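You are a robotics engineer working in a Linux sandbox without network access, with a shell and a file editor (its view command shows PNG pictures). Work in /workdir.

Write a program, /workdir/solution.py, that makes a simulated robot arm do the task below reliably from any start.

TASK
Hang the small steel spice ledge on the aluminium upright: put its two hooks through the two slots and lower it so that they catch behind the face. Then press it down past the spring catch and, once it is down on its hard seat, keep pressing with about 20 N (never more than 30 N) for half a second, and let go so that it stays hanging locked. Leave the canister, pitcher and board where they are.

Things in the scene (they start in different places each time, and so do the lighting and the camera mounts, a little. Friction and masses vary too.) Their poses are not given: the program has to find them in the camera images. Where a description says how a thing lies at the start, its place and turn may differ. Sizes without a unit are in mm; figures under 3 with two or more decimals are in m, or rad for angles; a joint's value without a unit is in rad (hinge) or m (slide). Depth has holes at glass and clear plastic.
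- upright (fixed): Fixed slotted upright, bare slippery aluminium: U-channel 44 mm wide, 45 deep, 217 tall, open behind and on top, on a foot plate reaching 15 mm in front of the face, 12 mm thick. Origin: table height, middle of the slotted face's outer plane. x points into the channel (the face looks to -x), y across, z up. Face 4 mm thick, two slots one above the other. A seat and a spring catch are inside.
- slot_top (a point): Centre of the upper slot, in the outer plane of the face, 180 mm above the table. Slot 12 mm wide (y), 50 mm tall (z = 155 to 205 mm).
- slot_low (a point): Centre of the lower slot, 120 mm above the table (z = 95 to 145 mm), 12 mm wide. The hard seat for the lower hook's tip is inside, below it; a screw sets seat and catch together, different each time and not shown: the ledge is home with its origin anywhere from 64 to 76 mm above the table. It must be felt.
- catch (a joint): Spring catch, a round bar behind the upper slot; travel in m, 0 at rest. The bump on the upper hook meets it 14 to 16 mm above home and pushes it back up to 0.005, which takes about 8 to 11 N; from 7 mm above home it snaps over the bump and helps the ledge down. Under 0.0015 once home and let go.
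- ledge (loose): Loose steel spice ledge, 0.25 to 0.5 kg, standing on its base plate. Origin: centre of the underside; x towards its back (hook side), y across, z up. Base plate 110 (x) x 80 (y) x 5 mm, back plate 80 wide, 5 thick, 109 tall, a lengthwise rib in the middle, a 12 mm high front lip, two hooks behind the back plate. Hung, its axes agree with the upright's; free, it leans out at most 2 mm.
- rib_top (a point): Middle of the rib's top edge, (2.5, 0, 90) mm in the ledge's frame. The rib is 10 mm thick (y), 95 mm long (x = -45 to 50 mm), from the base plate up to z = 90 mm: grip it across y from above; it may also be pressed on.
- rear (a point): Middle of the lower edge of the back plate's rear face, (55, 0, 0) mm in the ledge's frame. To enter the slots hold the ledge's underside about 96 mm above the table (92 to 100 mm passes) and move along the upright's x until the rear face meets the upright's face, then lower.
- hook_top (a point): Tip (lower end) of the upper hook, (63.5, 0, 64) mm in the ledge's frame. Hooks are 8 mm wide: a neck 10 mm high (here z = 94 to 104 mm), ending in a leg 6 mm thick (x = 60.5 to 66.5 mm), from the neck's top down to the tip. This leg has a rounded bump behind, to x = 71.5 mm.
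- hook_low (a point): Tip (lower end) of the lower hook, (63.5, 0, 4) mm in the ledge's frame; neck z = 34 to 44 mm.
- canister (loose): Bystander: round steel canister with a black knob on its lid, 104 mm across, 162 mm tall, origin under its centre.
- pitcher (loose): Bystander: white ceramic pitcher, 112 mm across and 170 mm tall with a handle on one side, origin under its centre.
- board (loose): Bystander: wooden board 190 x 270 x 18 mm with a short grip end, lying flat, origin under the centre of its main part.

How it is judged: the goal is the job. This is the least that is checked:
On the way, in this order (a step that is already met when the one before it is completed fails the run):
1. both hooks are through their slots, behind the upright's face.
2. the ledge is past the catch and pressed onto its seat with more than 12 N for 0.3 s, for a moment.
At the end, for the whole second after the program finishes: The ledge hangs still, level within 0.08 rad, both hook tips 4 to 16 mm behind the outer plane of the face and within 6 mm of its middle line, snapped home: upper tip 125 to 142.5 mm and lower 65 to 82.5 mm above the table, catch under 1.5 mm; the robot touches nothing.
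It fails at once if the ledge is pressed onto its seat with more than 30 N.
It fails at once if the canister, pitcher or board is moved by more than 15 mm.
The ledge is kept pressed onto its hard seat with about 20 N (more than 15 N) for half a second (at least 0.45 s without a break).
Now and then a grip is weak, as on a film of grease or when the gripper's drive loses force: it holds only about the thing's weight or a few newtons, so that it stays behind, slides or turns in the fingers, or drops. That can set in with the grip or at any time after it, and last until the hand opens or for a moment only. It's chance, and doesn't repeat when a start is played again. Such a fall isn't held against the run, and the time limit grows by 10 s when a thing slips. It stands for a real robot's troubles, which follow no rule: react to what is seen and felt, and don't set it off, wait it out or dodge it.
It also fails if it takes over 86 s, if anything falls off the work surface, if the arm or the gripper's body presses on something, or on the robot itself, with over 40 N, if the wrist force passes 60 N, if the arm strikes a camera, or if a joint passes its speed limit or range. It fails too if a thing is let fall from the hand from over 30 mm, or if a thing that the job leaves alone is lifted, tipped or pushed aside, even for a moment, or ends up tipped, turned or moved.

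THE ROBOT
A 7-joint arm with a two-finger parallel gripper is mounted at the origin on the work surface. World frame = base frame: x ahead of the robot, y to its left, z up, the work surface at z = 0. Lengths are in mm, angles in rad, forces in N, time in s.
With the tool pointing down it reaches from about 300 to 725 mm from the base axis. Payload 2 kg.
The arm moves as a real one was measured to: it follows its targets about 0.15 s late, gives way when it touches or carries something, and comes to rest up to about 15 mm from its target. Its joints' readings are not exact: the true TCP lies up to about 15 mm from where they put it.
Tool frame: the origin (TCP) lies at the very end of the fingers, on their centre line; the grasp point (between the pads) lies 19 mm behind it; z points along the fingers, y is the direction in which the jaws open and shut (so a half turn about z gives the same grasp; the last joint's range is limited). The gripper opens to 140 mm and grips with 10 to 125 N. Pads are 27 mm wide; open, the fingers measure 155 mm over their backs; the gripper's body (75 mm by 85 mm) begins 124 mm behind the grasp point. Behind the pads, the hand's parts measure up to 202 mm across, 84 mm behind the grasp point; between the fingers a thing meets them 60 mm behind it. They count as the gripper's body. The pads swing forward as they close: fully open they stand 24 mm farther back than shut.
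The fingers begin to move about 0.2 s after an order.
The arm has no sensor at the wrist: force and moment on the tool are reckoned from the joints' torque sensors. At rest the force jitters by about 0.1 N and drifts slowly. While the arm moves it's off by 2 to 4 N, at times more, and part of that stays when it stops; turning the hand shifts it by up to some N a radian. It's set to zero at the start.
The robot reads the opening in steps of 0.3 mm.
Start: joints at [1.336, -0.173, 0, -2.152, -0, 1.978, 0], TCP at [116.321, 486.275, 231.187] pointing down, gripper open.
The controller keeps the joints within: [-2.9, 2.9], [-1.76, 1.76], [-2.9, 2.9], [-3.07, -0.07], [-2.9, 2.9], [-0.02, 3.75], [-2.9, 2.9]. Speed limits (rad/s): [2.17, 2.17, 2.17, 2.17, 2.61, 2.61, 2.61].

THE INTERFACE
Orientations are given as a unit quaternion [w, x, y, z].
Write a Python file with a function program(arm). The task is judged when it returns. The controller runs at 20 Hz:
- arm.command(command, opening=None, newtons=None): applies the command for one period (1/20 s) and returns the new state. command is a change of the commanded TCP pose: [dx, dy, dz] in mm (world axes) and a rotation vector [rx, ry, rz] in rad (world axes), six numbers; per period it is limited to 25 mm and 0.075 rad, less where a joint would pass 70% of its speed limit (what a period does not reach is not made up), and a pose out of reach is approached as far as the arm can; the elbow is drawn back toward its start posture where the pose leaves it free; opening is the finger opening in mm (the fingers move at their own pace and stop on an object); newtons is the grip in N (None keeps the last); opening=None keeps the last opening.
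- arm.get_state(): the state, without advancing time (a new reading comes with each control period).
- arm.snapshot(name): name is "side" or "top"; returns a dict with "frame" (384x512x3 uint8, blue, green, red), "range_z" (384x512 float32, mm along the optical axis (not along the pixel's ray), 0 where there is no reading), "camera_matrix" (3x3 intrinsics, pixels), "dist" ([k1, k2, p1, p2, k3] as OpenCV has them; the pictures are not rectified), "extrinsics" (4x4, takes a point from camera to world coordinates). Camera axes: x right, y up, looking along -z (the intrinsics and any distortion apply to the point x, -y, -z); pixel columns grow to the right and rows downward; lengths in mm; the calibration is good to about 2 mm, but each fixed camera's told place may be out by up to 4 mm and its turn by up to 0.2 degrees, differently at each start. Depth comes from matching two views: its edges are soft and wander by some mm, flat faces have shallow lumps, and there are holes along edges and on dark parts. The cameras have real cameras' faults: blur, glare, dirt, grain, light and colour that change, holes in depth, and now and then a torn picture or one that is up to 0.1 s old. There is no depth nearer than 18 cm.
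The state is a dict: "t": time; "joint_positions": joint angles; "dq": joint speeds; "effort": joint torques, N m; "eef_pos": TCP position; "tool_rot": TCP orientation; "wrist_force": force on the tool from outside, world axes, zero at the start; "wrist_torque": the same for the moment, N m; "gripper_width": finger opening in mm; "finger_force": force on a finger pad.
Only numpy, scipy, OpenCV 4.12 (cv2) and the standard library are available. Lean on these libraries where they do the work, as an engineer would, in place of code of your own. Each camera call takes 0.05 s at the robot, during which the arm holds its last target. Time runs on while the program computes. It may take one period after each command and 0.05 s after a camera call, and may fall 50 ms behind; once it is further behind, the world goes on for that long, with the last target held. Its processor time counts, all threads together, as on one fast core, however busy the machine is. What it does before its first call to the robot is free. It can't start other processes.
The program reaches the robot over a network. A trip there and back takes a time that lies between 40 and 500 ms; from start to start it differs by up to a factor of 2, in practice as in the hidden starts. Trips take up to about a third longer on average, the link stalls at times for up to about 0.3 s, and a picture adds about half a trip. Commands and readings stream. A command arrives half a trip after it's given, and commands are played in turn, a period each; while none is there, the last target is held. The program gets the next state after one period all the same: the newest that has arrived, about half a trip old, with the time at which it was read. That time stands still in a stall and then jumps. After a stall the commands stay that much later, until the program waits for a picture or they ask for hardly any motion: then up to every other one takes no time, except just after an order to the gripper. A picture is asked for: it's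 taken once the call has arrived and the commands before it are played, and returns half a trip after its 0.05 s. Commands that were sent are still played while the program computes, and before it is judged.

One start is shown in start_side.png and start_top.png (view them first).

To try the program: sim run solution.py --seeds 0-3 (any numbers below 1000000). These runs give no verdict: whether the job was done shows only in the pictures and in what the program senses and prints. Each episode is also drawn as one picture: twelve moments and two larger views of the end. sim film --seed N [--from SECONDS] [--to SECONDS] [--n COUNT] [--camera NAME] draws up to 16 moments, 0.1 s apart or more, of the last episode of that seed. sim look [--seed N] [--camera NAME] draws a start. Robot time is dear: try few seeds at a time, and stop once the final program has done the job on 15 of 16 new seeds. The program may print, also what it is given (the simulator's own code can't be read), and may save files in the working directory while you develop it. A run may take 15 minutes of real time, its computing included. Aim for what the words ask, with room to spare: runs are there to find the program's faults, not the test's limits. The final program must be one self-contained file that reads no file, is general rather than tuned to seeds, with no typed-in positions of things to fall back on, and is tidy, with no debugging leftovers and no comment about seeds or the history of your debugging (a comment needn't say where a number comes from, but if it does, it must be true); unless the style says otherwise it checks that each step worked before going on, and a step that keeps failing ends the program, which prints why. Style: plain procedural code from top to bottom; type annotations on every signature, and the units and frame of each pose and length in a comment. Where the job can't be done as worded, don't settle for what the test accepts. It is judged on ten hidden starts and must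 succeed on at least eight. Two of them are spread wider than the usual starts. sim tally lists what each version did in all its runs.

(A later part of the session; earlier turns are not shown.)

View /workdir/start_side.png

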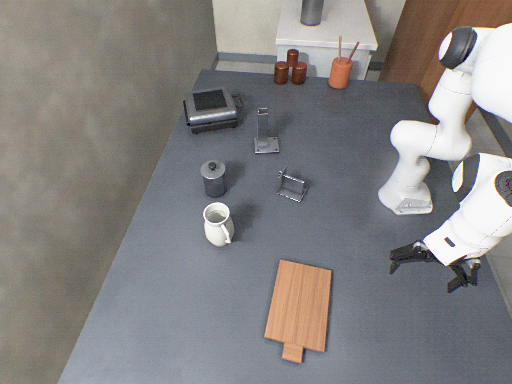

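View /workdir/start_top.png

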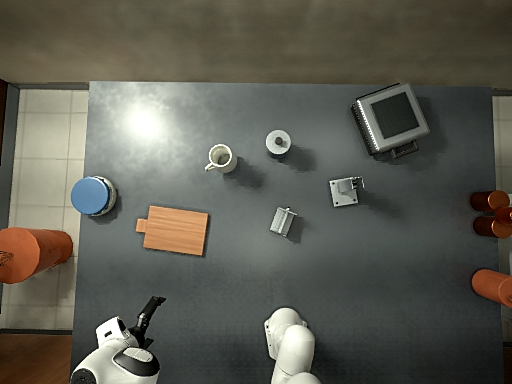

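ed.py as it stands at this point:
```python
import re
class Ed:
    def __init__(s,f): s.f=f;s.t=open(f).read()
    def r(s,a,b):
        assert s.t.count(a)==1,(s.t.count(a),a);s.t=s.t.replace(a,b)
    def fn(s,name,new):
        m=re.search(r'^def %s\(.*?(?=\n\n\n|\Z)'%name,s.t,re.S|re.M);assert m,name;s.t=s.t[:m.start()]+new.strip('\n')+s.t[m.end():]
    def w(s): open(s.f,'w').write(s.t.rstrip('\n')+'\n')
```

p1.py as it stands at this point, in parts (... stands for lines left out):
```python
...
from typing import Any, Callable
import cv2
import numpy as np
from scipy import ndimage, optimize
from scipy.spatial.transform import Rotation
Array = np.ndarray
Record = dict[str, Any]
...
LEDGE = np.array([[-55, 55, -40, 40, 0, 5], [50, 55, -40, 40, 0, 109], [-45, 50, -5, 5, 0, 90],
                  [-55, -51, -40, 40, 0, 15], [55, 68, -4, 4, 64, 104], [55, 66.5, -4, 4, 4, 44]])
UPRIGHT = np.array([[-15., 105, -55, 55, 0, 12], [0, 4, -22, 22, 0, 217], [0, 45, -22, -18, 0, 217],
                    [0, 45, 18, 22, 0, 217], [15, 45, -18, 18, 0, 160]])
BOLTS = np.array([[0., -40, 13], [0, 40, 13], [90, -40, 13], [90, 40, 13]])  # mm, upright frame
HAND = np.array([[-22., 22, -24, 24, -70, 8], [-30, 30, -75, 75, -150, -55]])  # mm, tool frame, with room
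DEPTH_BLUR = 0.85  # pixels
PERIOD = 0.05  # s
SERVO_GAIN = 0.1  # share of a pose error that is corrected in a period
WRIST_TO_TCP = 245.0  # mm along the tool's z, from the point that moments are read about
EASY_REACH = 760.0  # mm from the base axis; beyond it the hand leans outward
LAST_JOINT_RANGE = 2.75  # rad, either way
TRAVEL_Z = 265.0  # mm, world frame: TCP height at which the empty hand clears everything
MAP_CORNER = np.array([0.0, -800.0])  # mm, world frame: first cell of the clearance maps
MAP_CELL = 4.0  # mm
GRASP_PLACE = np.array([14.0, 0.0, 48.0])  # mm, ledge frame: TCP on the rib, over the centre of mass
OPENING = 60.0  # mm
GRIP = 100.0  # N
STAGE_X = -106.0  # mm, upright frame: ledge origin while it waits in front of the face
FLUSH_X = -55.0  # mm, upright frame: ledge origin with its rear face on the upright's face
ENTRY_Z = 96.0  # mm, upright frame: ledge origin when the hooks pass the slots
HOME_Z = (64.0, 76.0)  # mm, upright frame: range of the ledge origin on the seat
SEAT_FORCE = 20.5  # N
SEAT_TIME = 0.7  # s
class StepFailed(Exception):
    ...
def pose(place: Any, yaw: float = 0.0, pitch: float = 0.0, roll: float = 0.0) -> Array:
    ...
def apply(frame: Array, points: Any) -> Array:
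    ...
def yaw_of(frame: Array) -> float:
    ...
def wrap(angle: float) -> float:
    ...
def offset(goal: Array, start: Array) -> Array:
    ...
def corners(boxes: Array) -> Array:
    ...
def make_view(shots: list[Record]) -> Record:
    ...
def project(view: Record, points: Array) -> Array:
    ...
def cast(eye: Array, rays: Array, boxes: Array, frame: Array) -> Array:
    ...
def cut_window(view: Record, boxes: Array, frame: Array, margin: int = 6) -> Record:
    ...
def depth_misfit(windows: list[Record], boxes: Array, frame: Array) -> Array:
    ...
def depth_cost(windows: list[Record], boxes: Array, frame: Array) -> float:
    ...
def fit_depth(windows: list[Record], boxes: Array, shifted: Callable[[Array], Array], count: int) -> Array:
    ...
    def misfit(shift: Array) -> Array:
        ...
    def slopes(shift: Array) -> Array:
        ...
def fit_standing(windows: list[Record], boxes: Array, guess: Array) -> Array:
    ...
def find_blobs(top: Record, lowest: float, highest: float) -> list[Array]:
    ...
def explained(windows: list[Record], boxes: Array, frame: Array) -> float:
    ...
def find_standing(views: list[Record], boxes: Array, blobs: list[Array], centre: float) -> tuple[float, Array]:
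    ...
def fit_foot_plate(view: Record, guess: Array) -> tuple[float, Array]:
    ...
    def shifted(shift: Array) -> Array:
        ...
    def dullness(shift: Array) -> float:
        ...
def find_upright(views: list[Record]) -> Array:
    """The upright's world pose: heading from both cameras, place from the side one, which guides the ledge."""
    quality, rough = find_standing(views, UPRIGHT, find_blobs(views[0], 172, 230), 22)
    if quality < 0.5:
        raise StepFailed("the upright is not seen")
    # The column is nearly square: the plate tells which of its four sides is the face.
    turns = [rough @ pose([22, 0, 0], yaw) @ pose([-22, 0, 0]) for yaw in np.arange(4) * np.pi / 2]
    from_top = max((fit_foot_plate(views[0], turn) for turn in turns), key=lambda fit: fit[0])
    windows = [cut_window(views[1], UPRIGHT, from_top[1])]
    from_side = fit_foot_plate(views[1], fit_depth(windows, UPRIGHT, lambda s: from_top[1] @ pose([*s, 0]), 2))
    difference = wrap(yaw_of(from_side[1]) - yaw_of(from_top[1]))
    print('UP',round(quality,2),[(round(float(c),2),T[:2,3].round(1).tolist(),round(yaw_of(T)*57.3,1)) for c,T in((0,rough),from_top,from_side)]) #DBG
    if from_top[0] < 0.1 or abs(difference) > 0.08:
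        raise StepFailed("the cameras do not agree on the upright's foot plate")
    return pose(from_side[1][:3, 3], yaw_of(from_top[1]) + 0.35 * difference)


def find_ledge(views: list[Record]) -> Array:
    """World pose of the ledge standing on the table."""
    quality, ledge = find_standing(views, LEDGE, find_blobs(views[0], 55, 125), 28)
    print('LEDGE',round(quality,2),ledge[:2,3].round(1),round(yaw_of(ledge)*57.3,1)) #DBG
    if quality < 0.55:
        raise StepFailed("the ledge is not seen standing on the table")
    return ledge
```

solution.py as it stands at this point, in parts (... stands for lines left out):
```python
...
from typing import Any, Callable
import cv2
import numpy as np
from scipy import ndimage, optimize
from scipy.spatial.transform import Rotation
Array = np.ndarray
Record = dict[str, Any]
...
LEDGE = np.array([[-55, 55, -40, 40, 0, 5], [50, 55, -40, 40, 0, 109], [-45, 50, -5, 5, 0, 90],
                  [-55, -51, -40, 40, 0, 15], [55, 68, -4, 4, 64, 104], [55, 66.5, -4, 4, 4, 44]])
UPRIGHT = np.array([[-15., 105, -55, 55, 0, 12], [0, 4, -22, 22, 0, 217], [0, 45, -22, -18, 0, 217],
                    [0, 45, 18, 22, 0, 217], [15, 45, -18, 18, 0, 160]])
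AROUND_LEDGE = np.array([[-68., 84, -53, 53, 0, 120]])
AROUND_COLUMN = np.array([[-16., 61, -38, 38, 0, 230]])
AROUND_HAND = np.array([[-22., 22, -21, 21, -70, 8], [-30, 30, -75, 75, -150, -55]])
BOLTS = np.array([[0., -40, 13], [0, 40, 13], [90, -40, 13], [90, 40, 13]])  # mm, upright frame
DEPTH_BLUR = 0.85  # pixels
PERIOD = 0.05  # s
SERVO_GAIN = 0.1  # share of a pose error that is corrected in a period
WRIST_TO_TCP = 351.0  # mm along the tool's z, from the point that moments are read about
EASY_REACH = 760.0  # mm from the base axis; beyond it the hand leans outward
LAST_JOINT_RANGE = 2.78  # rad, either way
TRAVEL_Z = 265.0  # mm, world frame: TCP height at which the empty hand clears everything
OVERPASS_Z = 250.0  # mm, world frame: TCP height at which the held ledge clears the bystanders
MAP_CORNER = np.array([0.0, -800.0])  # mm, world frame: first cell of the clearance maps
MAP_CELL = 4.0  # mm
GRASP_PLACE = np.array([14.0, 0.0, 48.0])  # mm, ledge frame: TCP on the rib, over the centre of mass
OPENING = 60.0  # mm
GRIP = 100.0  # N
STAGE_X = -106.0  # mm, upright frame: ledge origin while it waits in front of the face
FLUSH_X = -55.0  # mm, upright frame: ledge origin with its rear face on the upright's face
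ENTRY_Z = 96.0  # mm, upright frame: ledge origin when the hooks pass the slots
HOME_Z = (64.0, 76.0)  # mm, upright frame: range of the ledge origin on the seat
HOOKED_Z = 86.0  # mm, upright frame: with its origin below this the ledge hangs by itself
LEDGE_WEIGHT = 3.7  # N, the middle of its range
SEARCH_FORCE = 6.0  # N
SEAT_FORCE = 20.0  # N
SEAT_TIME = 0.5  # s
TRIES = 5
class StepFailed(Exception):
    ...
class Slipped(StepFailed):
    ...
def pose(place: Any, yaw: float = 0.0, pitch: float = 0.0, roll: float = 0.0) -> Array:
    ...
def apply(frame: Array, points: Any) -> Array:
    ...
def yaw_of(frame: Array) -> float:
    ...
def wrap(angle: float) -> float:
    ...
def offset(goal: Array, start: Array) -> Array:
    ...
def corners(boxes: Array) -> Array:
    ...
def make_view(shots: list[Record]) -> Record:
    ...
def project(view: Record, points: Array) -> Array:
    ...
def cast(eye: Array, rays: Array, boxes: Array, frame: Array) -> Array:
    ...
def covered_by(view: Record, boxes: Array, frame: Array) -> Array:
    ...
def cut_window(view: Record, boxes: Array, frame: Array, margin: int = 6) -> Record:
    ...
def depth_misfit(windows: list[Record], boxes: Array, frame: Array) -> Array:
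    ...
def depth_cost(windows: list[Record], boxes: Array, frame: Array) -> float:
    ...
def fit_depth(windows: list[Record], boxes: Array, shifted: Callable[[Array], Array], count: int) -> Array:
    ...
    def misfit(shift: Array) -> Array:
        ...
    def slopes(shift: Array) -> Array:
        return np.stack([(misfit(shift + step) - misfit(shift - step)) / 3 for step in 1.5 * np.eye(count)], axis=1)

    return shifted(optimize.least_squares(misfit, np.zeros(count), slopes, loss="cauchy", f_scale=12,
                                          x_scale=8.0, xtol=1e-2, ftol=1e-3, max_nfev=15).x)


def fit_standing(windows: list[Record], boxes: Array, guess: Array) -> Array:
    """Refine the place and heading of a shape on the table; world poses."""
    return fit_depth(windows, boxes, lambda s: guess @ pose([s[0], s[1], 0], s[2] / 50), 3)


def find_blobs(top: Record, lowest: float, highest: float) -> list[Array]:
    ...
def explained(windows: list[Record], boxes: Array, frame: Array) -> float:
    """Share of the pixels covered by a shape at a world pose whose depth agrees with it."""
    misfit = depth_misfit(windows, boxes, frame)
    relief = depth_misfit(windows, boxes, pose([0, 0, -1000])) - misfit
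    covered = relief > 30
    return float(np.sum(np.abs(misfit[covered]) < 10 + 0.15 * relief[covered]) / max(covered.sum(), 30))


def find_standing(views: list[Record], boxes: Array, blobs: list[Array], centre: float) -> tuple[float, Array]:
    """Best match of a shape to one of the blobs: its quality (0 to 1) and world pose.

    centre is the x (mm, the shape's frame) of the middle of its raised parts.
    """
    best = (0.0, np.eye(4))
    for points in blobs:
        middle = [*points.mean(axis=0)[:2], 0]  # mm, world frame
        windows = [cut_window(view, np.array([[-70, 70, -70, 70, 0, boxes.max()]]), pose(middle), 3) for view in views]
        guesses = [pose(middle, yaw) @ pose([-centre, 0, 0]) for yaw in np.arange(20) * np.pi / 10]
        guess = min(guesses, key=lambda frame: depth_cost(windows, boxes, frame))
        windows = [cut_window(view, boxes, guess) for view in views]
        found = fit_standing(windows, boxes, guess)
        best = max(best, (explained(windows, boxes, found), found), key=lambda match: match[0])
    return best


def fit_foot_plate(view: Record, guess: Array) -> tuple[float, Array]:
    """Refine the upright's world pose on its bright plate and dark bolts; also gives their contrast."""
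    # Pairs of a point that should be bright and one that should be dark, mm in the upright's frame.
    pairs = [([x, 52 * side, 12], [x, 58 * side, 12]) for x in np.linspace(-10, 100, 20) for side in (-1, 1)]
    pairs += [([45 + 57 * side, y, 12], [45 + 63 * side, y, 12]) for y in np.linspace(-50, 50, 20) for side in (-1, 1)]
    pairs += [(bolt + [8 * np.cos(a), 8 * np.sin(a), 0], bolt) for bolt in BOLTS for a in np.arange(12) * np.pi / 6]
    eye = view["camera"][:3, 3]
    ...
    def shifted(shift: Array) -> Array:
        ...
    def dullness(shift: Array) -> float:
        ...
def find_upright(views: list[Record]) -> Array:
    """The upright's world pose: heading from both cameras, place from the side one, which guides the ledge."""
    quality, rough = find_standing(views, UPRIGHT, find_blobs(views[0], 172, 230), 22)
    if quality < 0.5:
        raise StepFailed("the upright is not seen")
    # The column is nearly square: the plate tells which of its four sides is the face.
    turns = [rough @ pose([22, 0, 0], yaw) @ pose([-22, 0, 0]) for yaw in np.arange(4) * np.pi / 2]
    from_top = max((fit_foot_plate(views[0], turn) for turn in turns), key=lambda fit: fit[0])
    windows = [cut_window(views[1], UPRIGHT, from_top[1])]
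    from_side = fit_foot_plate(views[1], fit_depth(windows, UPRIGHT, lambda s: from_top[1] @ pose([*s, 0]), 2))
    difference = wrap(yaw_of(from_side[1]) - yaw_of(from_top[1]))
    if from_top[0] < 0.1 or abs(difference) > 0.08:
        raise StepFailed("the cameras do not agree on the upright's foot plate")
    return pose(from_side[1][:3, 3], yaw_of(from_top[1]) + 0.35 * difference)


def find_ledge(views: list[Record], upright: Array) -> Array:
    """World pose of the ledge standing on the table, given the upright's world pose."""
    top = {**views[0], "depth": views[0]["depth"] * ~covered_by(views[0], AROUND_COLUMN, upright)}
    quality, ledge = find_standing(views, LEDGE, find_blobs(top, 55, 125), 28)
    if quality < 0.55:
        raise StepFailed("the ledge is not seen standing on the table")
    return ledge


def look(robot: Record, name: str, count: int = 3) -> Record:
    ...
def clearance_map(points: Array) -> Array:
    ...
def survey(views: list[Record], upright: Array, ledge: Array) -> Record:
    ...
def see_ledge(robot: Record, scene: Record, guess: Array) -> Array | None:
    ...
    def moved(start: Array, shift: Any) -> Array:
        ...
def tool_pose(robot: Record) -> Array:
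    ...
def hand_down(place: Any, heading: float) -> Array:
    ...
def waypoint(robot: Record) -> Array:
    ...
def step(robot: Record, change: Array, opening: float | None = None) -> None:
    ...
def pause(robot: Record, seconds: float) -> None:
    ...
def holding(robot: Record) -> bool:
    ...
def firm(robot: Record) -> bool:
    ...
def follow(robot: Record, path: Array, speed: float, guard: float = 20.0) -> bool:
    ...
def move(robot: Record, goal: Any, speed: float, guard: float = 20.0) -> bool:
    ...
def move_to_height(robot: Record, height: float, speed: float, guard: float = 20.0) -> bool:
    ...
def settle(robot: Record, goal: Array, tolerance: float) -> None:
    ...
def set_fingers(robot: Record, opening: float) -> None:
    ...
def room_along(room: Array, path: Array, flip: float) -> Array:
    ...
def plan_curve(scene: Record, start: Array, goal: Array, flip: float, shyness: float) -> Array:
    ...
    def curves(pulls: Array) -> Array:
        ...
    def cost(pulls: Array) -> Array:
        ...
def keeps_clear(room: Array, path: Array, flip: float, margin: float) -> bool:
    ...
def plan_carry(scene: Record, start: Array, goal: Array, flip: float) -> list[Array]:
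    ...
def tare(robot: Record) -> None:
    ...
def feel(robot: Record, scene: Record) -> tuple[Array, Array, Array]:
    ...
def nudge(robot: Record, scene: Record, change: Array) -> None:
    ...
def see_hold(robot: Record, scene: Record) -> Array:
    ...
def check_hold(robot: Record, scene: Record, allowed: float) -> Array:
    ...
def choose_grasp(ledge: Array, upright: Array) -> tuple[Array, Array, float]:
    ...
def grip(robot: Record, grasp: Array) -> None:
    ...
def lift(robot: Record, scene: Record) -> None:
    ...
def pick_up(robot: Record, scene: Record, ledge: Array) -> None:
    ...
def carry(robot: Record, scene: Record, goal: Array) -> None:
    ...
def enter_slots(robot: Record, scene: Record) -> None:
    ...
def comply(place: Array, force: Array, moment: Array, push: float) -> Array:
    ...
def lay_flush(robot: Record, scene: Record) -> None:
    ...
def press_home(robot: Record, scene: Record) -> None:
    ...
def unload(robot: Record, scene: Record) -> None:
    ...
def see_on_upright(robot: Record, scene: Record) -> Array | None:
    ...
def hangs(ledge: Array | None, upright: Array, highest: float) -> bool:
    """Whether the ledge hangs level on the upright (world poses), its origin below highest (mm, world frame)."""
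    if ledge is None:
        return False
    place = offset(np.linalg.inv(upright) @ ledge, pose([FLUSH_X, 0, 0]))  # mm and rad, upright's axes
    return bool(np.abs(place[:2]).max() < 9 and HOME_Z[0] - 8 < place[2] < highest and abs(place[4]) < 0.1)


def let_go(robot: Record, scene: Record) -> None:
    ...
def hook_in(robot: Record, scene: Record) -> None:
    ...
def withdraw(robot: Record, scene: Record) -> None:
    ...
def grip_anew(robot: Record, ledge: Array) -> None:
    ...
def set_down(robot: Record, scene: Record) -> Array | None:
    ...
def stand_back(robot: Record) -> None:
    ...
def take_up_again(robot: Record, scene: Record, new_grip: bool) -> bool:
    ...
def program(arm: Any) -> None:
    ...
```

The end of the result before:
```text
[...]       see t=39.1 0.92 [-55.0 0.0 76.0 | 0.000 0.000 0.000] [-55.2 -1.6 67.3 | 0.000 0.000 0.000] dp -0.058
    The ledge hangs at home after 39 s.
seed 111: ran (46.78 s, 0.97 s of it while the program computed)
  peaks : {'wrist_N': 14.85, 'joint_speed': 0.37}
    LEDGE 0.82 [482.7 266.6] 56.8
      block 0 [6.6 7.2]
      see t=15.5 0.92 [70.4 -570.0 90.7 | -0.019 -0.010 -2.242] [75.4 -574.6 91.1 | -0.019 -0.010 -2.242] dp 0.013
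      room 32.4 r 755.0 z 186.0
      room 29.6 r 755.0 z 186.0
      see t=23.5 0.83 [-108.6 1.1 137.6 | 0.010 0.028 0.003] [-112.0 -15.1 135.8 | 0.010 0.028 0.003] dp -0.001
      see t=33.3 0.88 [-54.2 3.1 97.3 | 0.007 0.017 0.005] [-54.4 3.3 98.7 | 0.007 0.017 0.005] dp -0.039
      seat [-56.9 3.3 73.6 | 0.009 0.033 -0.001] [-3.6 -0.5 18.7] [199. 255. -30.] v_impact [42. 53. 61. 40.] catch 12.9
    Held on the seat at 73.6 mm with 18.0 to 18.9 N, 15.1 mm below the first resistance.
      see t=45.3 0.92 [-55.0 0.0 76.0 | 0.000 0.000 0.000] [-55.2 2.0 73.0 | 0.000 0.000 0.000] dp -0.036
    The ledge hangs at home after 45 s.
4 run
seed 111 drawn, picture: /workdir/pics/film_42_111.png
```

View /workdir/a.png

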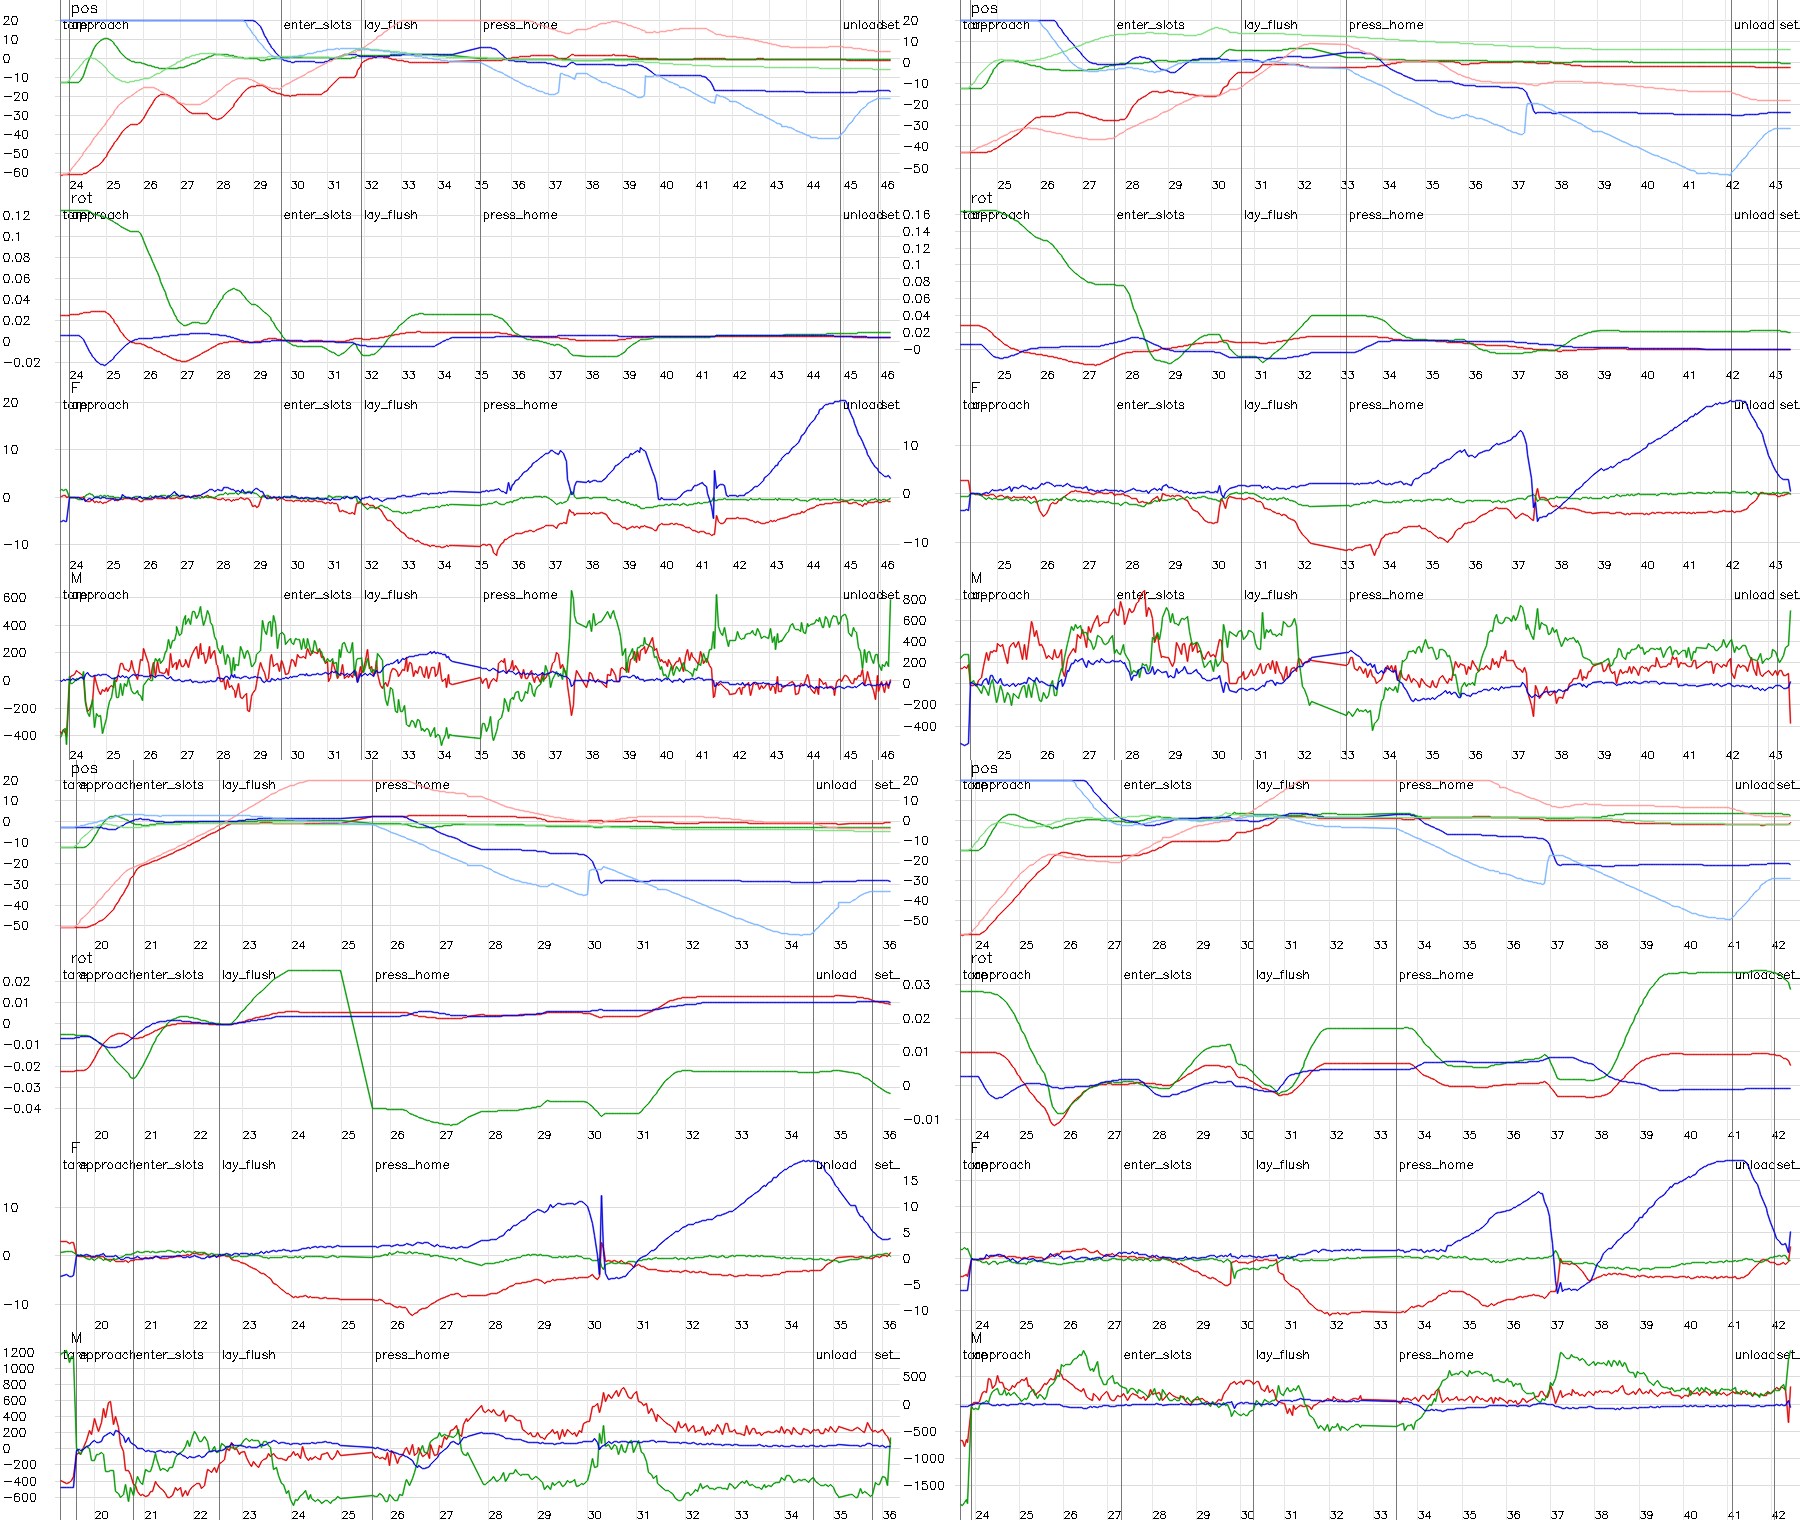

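```bash
cd /workdir; python3 - <<'E'
from ed import Ed
e=Ed('dev.py')
e.r('''-> tuple[float, Array]:
    """Best match of a shape to one of the blobs: its quality (0 to 1) and world pose.''','''-> tuple[float, list[Array]]:
    """Best match of a shape to one of the blobs: its quality (0 to 1) and its world pose as each camera places it.''')
e.r("    best = (0.0, np.eye(4))","    best: tuple[float, list[Array]] = (0.0, [])")
e.r('''        found = fit_standing(windows, boxes, guess)
        best = max(best, (explained(windows, boxes, found), found), key=lambda match: match[0])''','''        common = fit_depth(windows, boxes, lambda shift: guess @ pose([*shift[:2], 0], shift[2] / 50), 3)
        found = [fit_place(window, boxes, common) for window in windows]
        quality = np.mean([explained([window], boxes, frame) for window, frame in zip(windows, found)])
        best = max(best, (float(quality), found), key=lambda match: match[0])''')
e.fn('fit_standing','''
def fit_place(window: Record, boxes: Array, guess: Array) -> Array:
    """Shift a shape over the table to where one camera sees it; world poses."""
    return fit_depth([window], boxes, lambda shift: guess @ pose([*shift, 0]), 2)
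''')
e.r("turns = [rough @ pose","turns = [rough[0] @ pose");e.r("((0,rough),","((0,rough[0]),")
e.r('''    windows = [cut_window(views[1], UPRIGHT, from_top[1])]
    from_side = fit_foot_plate(views[1], fit_depth(windows, UPRIGHT, lambda s: from_top[1] @ pose([*s, 0]), 2))''','''    from_side = fit_foot_plate(views[1], fit_place(cut_window(views[1], UPRIGHT, from_top[1]), UPRIGHT, from_top[1]))''')
e.r("    quality, ledge = find_standing","    quality, found = find_standing")
e.r("round(quality,2),ledge[:2,3].round(1),round(yaw_of(ledge)*57.3,1))","round(quality,2),[(f[:2,3].round(1),round(yaw_of(f)*57.3,1)) for f in found])")
e.r('''standing on the table")
    return ledge''','''standing on the table")
    return np.mean(found, axis=0)''')
e.r("highest and abs(place[4]) < 0.1)","highest and abs(place[4]) < 0.12)")
e.w()
E
cat > v9.py <<'E'
from dev import *
import pickle,glob
for f in sorted(glob.glob('data/r*.pkl')):
    d=pickle.load(open(f,'rb'));vs=[make_view(x[1]) for x in d['SHOTS'][:2]];print(f[5:],end=' ');U=find_upright(vs);find_ledge(vs,U[0])
E
python3 v9.py | paste - - | sed 's/array//g' | cut -c1-150
grep -v '#DBG' dev.py > solution.py; awk 'length>120{print FILENAME": "FNR}' solution.py;  sim run solution.py --seeds 200-207 | sed 's/(forces smoothed.*limit)//' | grep -v printed:
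```

```text
r1.pkl UP 0.83 [(0.0, [535.5, -84.2], -164.9), (1.45, [535.2, -85.3], -164.9), (0.53, [535.5, -92.6], -164.4)]	LEDGE 0.95 [(([498.9,  97.2]), -142.2),
r10.pkl UP 0.92 [(0.0, [540.1, -302.5], 168.6), (1.41, [539.6, -302.0], 168.4), (0.34, [539.5, -301.5], 167.5)]	LEDGE 0.97 [(([432. , 254.8]), -140.1)
r100.pkl UP 0.91 [(0.0, [626.7, -305.9], 161.9), (1.75, [624.8, -303.6], 163.9), (0.58, [628.3, -294.1], 165.1)]	LEDGE 0.9 [(([562.9,  63. ]), 95.2), 
r106.pkl UP 0.89 [(0.0, [557.8, -119.1], 179.5), (1.8, [556.5, -120.5], 178.3), (0.59, [559.9, -120.0], 178.2)]	LEDGE 0.94 [(([464. , 229.8]), 70.8), 
r107.pkl UP 0.86 [(0.0, [562.3, -232.2], -172.5), (1.7, [562.3, -234.3], -173.7), (0.62, [562.0, -223.3], -172.5)]	LEDGE 0.89 [(([507.3,  35.9]), 129.
r108.pkl UP 0.87 [(0.0, [695.6, -74.3], 174.3), (1.69, [695.0, -74.2], 175.2), (0.66, [697.0, -68.3], 174.4)]	LEDGE 0.92 [(([561.7,  95.9]), 120.1), (
r109.pkl UP 0.89 [(0.0, [680.0, -212.6], 169.6), (1.59, [677.9, -211.5], 173.1), (0.43, [677.2, -195.3], 173.4)]	LEDGE 0.87 [(([426.5,  89.3]), 27.8),
r11.pkl UP 0.91 [(0.0, [631.6, -207.7], 163.3), (0.6, [630.8, -208.2], 163.2), (0.44, [638.4, -200.9], 164.9)]	LEDGE 0.86 [(([558.7,  32.8]), 49.0), (
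r110.pkl UP 0.88 [(0.0, [545.6, -205.8], -179.3), (1.56, [547.0, -207.8], -180.0), (0.43, [558.8, -212.3], -179.9)]	LEDGE 0.93 [(([493.3, -20.1]), -99
r111.pkl UP 0.85 [(0.0, [602.3, -298.3], 180.0), (1.74, [603.0, -294.7], -174.2), (0.4, [609.6, -287.5], -175.9)]	LEDGE 0.96 [(([477.5, 258.6]), 56.8)
r12.pkl UP 0.89 [(0.0, [616.1, -216.2], 167.9), (1.54, [615.0, -215.7], 167.6), (0.83, [617.3, -215.3], 169.8)]	LEDGE 0.92 [(([435.2, 234.5]), -92.6),
r2.pkl UP 0.86 [(0.0, [639.6, -176.3], 166.8), (1.74, [638.4, -176.1], 165.3), (0.52, [641.1, -168.4], 165.4)]	LEDGE 0.93 [(([484.9, 199. ]), -119.4),
r3.pkl UP 0.93 [(0.0, [642.3, -209.9], -179.3), (1.39, [641.3, -211.6], -178.3), (0.41, [640.8, -206.4], -177.4)]	LEDGE 0.85 [(([541.6,  60.4]), -83.1
r4.pkl UP 0.92 [(0.0, [586.5, -257.5], 163.6), (1.81, [586.2, -256.3], 165.0), (0.47, [592.2, -255.2], 165.5)]	LEDGE 0.9 [(([447.6, 183.8]), -108.6), 
r5.pkl UP 0.9 [(0.0, [659.8, -204.8], 168.5), (1.58, [657.3, -203.3], 171.6), (0.54, [660.7, -198.3], 172.4)]	LEDGE 0.9 [(([567. ,   8.7]), 138.3), ((
r505727.pkl UP 0.89 [(0.0, [583.8, -256.8], 162.5), (1.59, [584.1, -255.8], 162.8), (0.59, [578.0, -256.7], 162.5)]	LEDGE 0.95 [(([543. ,  74.5]), -10
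r6.pkl UP 0.92 [(0.0, [555.0, -197.6], 175.8), (1.77, [556.9, -198.6], 175.4), (0.68, [556.6, -197.3], 174.0)]	LEDGE 0.89 [(([489.3, 143.6]), -35.3), 
r7.pkl UP 0.88 [(0.0, [485.0, -70.4], 167.9), (1.68, [485.2, -69.1], 170.9), (0.57, [487.3, -66.4], 170.6)]	LEDGE 0.9 [(([514.6, 170.9]), -98.0), (([5
r8.pkl UP 0.87 [(0.0, [569.9, -92.1], -168.2), (1.99, [569.1, -92.6], -170.9), (0.6, [566.4, -97.1], -170.5)]	LEDGE 0.96 [(([466.8, 118.6]), 157.5), (
r9.pkl UP 0.88 [(0.0, [590.8, -138.4], -172.1), (1.12, [590.6, -139.2], -170.0), (0.54, [587.4, -134.8], -171.3)]	LEDGE 0.93 [(([477.2, 153.4]), -172.
seed 200: ran (44.26 s, 0.92 s of it while the program computed)
  peaks : {'wrist_N': 17.59, 'joint_speed': 0.39}
    Held on the seat at 70.9 mm with 17.9 to 20.0 N, 15.6 mm below the first resistance.
    The ledge hangs at home after 43 s.
seed 201: ran (43.37 s, 0.93 s of it while the program computed)
  peaks : {'wrist_N': 15.81, 'joint_speed': 0.37}
    Held on the seat at 71.6 mm with 17.8 to 19.5 N, 15.3 mm below the first resistance.
    The ledge hangs at home after 42 s.
seed 202: ran (51.62 s, 0.95 s of it while the program computed)
  peaks : {'wrist_N': 15.84, 'joint_speed': 0.3}
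    The grip feels weak; gripping again.
    Held on the seat at 67.5 mm with 18.0 to 19.2 N, 15.9 mm below the first resistance.
    The ledge hangs at home after 50 s.
seed 203: ran (46.37 s, 0.92 s of it while the program computed)
  peaks : {'wrist_N': 15.81, 'joint_speed': 0.48}
    Held on the seat at 67.9 mm with 17.8 to 19.4 N, 15.1 mm below the first resistance.
    The ledge hangs at home after 45 s.
seed 204: ran (36.44 s, 0.89 s of it while the program computed)
  peaks : {'wrist_N': 15.09, 'joint_speed': 0.25}
    Held on the seat at 63.2 mm with 18.0 to 19.6 N, 14.6 mm below the first resistance.
    The ledge hangs at home after 35 s.
seed 205: ran (49.12 s, 1.03 s of it while the program computed)
  peaks : {'wrist_N': 15.9, 'joint_speed': 0.47}
    Held on the seat at 69.0 mm with 18.0 to 19.3 N, 15.9 mm below the first resistance.
    The ledge hangs at home after 48 s.
seed 206: ran (41.79 s, 0.9 s of it while the program computed)
  peaks : {'wrist_N': 15.49, 'joint_speed': 0.45}
    Held on the seat at 72.9 mm with 17.8 to 19.3 N, 15.6 mm below the first resistance.
    The ledge hangs at home after 40 s.
seed 207: ran (47.06 s, 0.96 s of it while the program computed)
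  peaks : {'wrist_N': 15.21, 'joint_speed': 0.35}
    Held on the seat at 74.5 mm with 18.0 to 19.6 N, 16.5 mm below the first resistance.
    The ledge hangs at home after 46 s.
seed 200 drawn, picture: /workdir/pics/film_50_200.png
seed 201 drawn, picture: /workdir/pics/film_50_201.png
seed 202 drawn, picture: /workdir/pics/film_50_202.png
seed 203 drawn, picture: /workdir/pics/film_50_203.png
seed 204 drawn, picture: /workdir/pics/film_50_204.png
seed 205 drawn, picture: /workdir/pics/film_50_205.png
seed 206 drawn, picture: /workdir/pics/film_50_206.png
seed 207 drawn, picture: /workdir/pics/film_50_207.png
8 run
```

```bash
cd /workdir; sim run solution.py --seeds 208-215 | sed 's/(forces smoothed.*limit)//' | grep -v -e printed: -e drawn; python3 - <<'E'
import cv2,glob,numpy as np
I=[]
for s in range(200,216):
    im=cv2.imread(sorted(glob.glob(f'pics/film_*_{s}.png'))[-1])
    a=cv2.resize(im[35:205,90:200],(220,340),interpolation=2);b=im[745:1085,780:1000].copy();cv2.putText(b,str(s),(150,330),0,.6,(0,255,255));I.append(np.hstack([a,b]))
cv2.imwrite('a.png',np.vstack([np.hstack(I[k:k+4]) for k in range(0,16,4)]))
E
```

View /workdir/a.png

```text
seed 208: stopped at 86.00 s: out of time (86.0 s, 2.42 s of it while the program computed)
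  peaks : {'wrist_N': 7.63, 'joint_speed': 0.44}
    Try 1 failed at 28.0 s: the ledge does not get in front of the slots.
    Try 2 failed at 47.9 s: the ledge does not get in front of the slots.
    Try 3 failed at 81.7 s: the ledge does not get in front of the slots.
seed 209: ran (40.31 s, 0.95 s of it while the program computed)
  peaks : {'wrist_N': 14.96, 'joint_speed': 0.28}
    Held on the seat at 64.2 mm with 17.8 to 19.4 N, 14.2 mm below the first resistance.
    The ledge hangs at home after 39 s.
seed 210: ran (42.88 s, 0.86 s of it while the program computed)
  peaks : {'wrist_N': 15.47, 'joint_speed': 0.36}
    Held on the seat at 65.2 mm with 17.8 to 19.7 N, 15.8 mm below the first resistance.
    The ledge hangs at home after 41 s.
seed 211: ran (41.44 s, 0.93 s of it while the program computed)
  peaks : {'wrist_N': 17.43, 'joint_speed': 0.35}
    Held on the seat at 70.3 mm with 17.9 to 19.7 N, 14.5 mm below the first resistance.
    The ledge hangs at home after 40 s.
seed 212: ran (47.91 s, 0.84 s of it while the program computed)
  peaks : {'wrist_N': 16.39, 'joint_speed': 0.28}
    Held on the seat at 65.3 mm with 18.0 to 19.7 N, 16.0 mm below the first resistance.
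    The ledge hangs at home after 46 s.
seed 213: ran (39.11 s, 0.87 s of it while the program computed)
  peaks : {'wrist_N': 16.97, 'joint_speed': 0.31}
    Held on the seat at 67.7 mm with 17.9 to 19.1 N, 15.2 mm below the first resistance.
    The ledge hangs at home after 38 s.
seed 214: ran (41.98 s, 0.86 s of it while the program computed)
  peaks : {'wrist_N': 14.11, 'joint_speed': 0.35}
    The grip feels weak; gripping again.
    Held on the seat at 68.0 mm with 17.8 to 19.6 N, 16.2 mm below the first resistance.
    The ledge hangs at home after 41 s.
seed 215: ran (43.83 s, 0.92 s of it while the program computed)
  peaks : {'wrist_N': 17.6, 'joint_speed': 0.43}
    Held on the seat at 67.9 mm with 18.1 to 19.8 N, 16.2 mm below the first resistance.
    The ledge hangs at home after 42 s.
8 run
```

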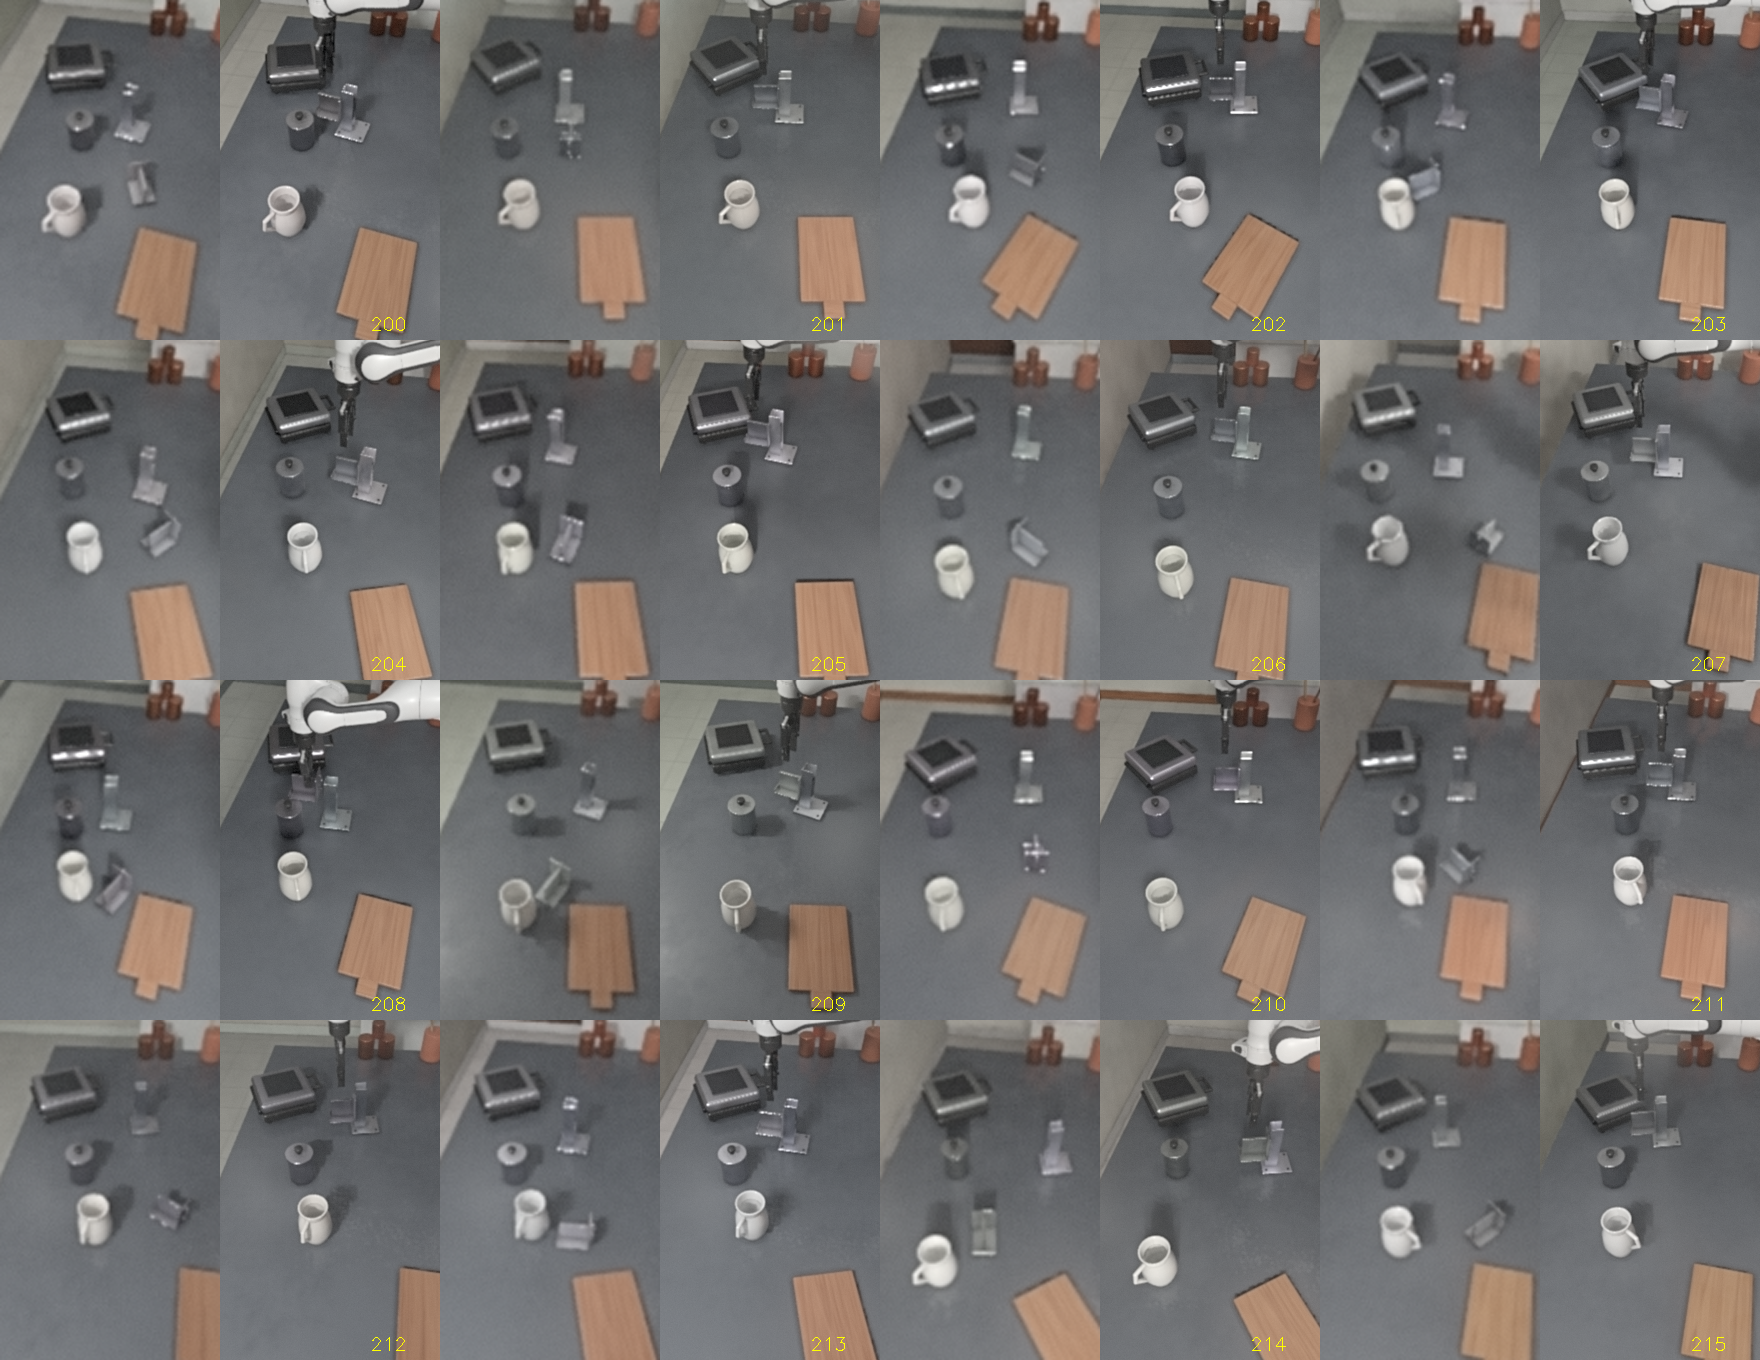

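```bash
cd /workdir; cat solution.py > t.py; cat >> t.py <<'E'
def program(arm):
    r={'arm':arm};vs=[look(r,'top'),look(r,'side')];U=find_upright(vs)
    P=apply(np.linalg.inv(U[0]),vs[0]['points'][vs[0]['depth']>0]);Q=P[(P[:,2]>125)&(P[:,2]<170)&(P[:,0]<-45)&(P[:,0]>-260)&(P[:,1]<40)&(P[:,1]>-190)]
    c=Q[:,:2].mean(0);print('canister',c.round(1),np.ptp(Q[:,:2],axis=0).round(),'upright',U[0][:2,3].round())
    for x in(-55,-66.5,-71.5,-74,-79):print(x,round(np.linalg.norm(np.maximum(np.abs(c-[x,0])-[55,40],0))-52,1))
E
sim run t.py --seeds 208-208 | tail -8; sim tally | tail -30; grep -n -i -e seed -e DBG -e pickle -e 'open(' solution.py; python3 - <<'E'
import ast
t=ast.parse(open('solution.py').read());s=open('solution.py').read()
for n in ast.walk(t):
    if isinstance(n,ast.FunctionDef):
        if n.returns is None or any(a.annotation is None for a in n.args.args):print('unannotated',n.name)
        if s.count(n.name)<2:print('unused',n.name)
E
```

```text
  printed:
    canister [-123.2  -82.6] [100.  91.] upright [680. -60.]
    -55 -7.4
    -66.5 -9.4
    -71.5 -9.4
    -74 -9.4
    -79 -9.4
1 run
versions 1-7: 20 runs
version 8, t.py: 1 runs, on seeds 8; peak wrist force 17 N, highest fall 0 mm, largest shift of a thing to be left alone 10 mm
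version 9, t.py: 1 runs, on seeds 9; peak wrist force 16 N, highest fall 59 mm, largest shift of a thing to be left alone 0 mm
version 10, t.py: 1 runs, on seeds 10; peak wrist force 16 N, highest fall 0 mm, largest shift of a thing to be left alone 0 mm
version 11, t.py: 1 runs, on seeds 7; peak wrist force 15 N, highest fall 9 mm, largest shift of a thing to be left alone 0 mm
version 12, t.py: 1 runs, on seeds 11; peak wrist force 16 N, highest fall 0 mm, largest shift of a thing to be left alone 0 mm
version 13, t.py: 1 runs, on seeds 12; peak wrist force 15 N, highest fall 0 mm, largest shift of a thing to be left alone 0 mm
version 14, solution.py: 6 runs, on seeds 100-105; peak wrist force 40 N, highest fall 1 mm, largest shift of a thing to be left alone 0 mm
version 15, t.py: 1 runs, on seeds 100; peak wrist force 16 N, highest fall 0 mm, largest shift of a thing to be left alone 0 mm
version 16, t.py: 4 runs, on seeds 100,106-108; peak wrist force 60 N, highest fall 4 mm, largest shift of a thing to be left alone 0 mm
version 17, t.py: 5 runs, on seeds 100,108-111; peak wrist force 16 N, highest fall 0 mm, largest shift of a thing to be left alone 0 mm
version 18, solution.py as it stands: 16 runs, on seeds 200-215; peak wrist force 18 N, highest fall 0 mm, largest shift of a thing to be left alone 0 mm
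version 19, t.py: 1 runs, on seeds 208; peak wrist force 0 N, highest fall 0 mm, largest shift of a thing to be left alone 0 mm
unused program
```

```bash
cd /workdir; python3 - <<'E'
from solution import *
import pickle
d=pickle.load(open('data/r8.pkl','rb'));vs=[make_view(x[1]) for x in d['SHOTS'][:2]];Us=find_upright(vs);L=find_ledge(vs,Us[0]);sc=survey(vs,Us,L);U=Us[1]
print('wait z',sc['waiting'][2,3],[round(float(room_along(sc['bystander_room'],np.r_[apply(U,GRASP_PLACE+[x,0,96]),yaw_of(U)][None],0)[0])) for x in(-106,-79,-55)])
E
sim run solution.py --seeds 8-8; sim tally | tail -3
```

```text
wait z 179.95204817995796 [0, 16, 40]
seed 8: ran (51.05 s, 0.92 s of it while the program computed)
  peaks (forces smoothed over 0.04 s; joint_speed as a share of its limit): {'wrist_N': 16.36, 'joint_speed': 0.28}
  printed:
    Held on the seat at 74.4 mm with 18.5 to 19.7 N, 15.7 mm below the first resistance.
    The ledge hangs at home after 50 s.
seed 8 drawn, picture: /workdir/pics/film_60_8.png
1 run
version 17, t.py: 5 runs, on seeds 100,108-111; peak wrist force 16 N, highest fall 0 mm, largest shift of a thing to be left alone 0 mm
version 18, solution.py as it stands: 17 runs, on seeds 8,200-215; peak wrist force 18 N, highest fall 0 mm, largest shift of a thing to be left alone 0 mm
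version 19, t.py: 1 runs, on seeds 208; peak wrist force 0 N, highest fall 0 mm, largest shift of a thing to be left alone 0 mm
```

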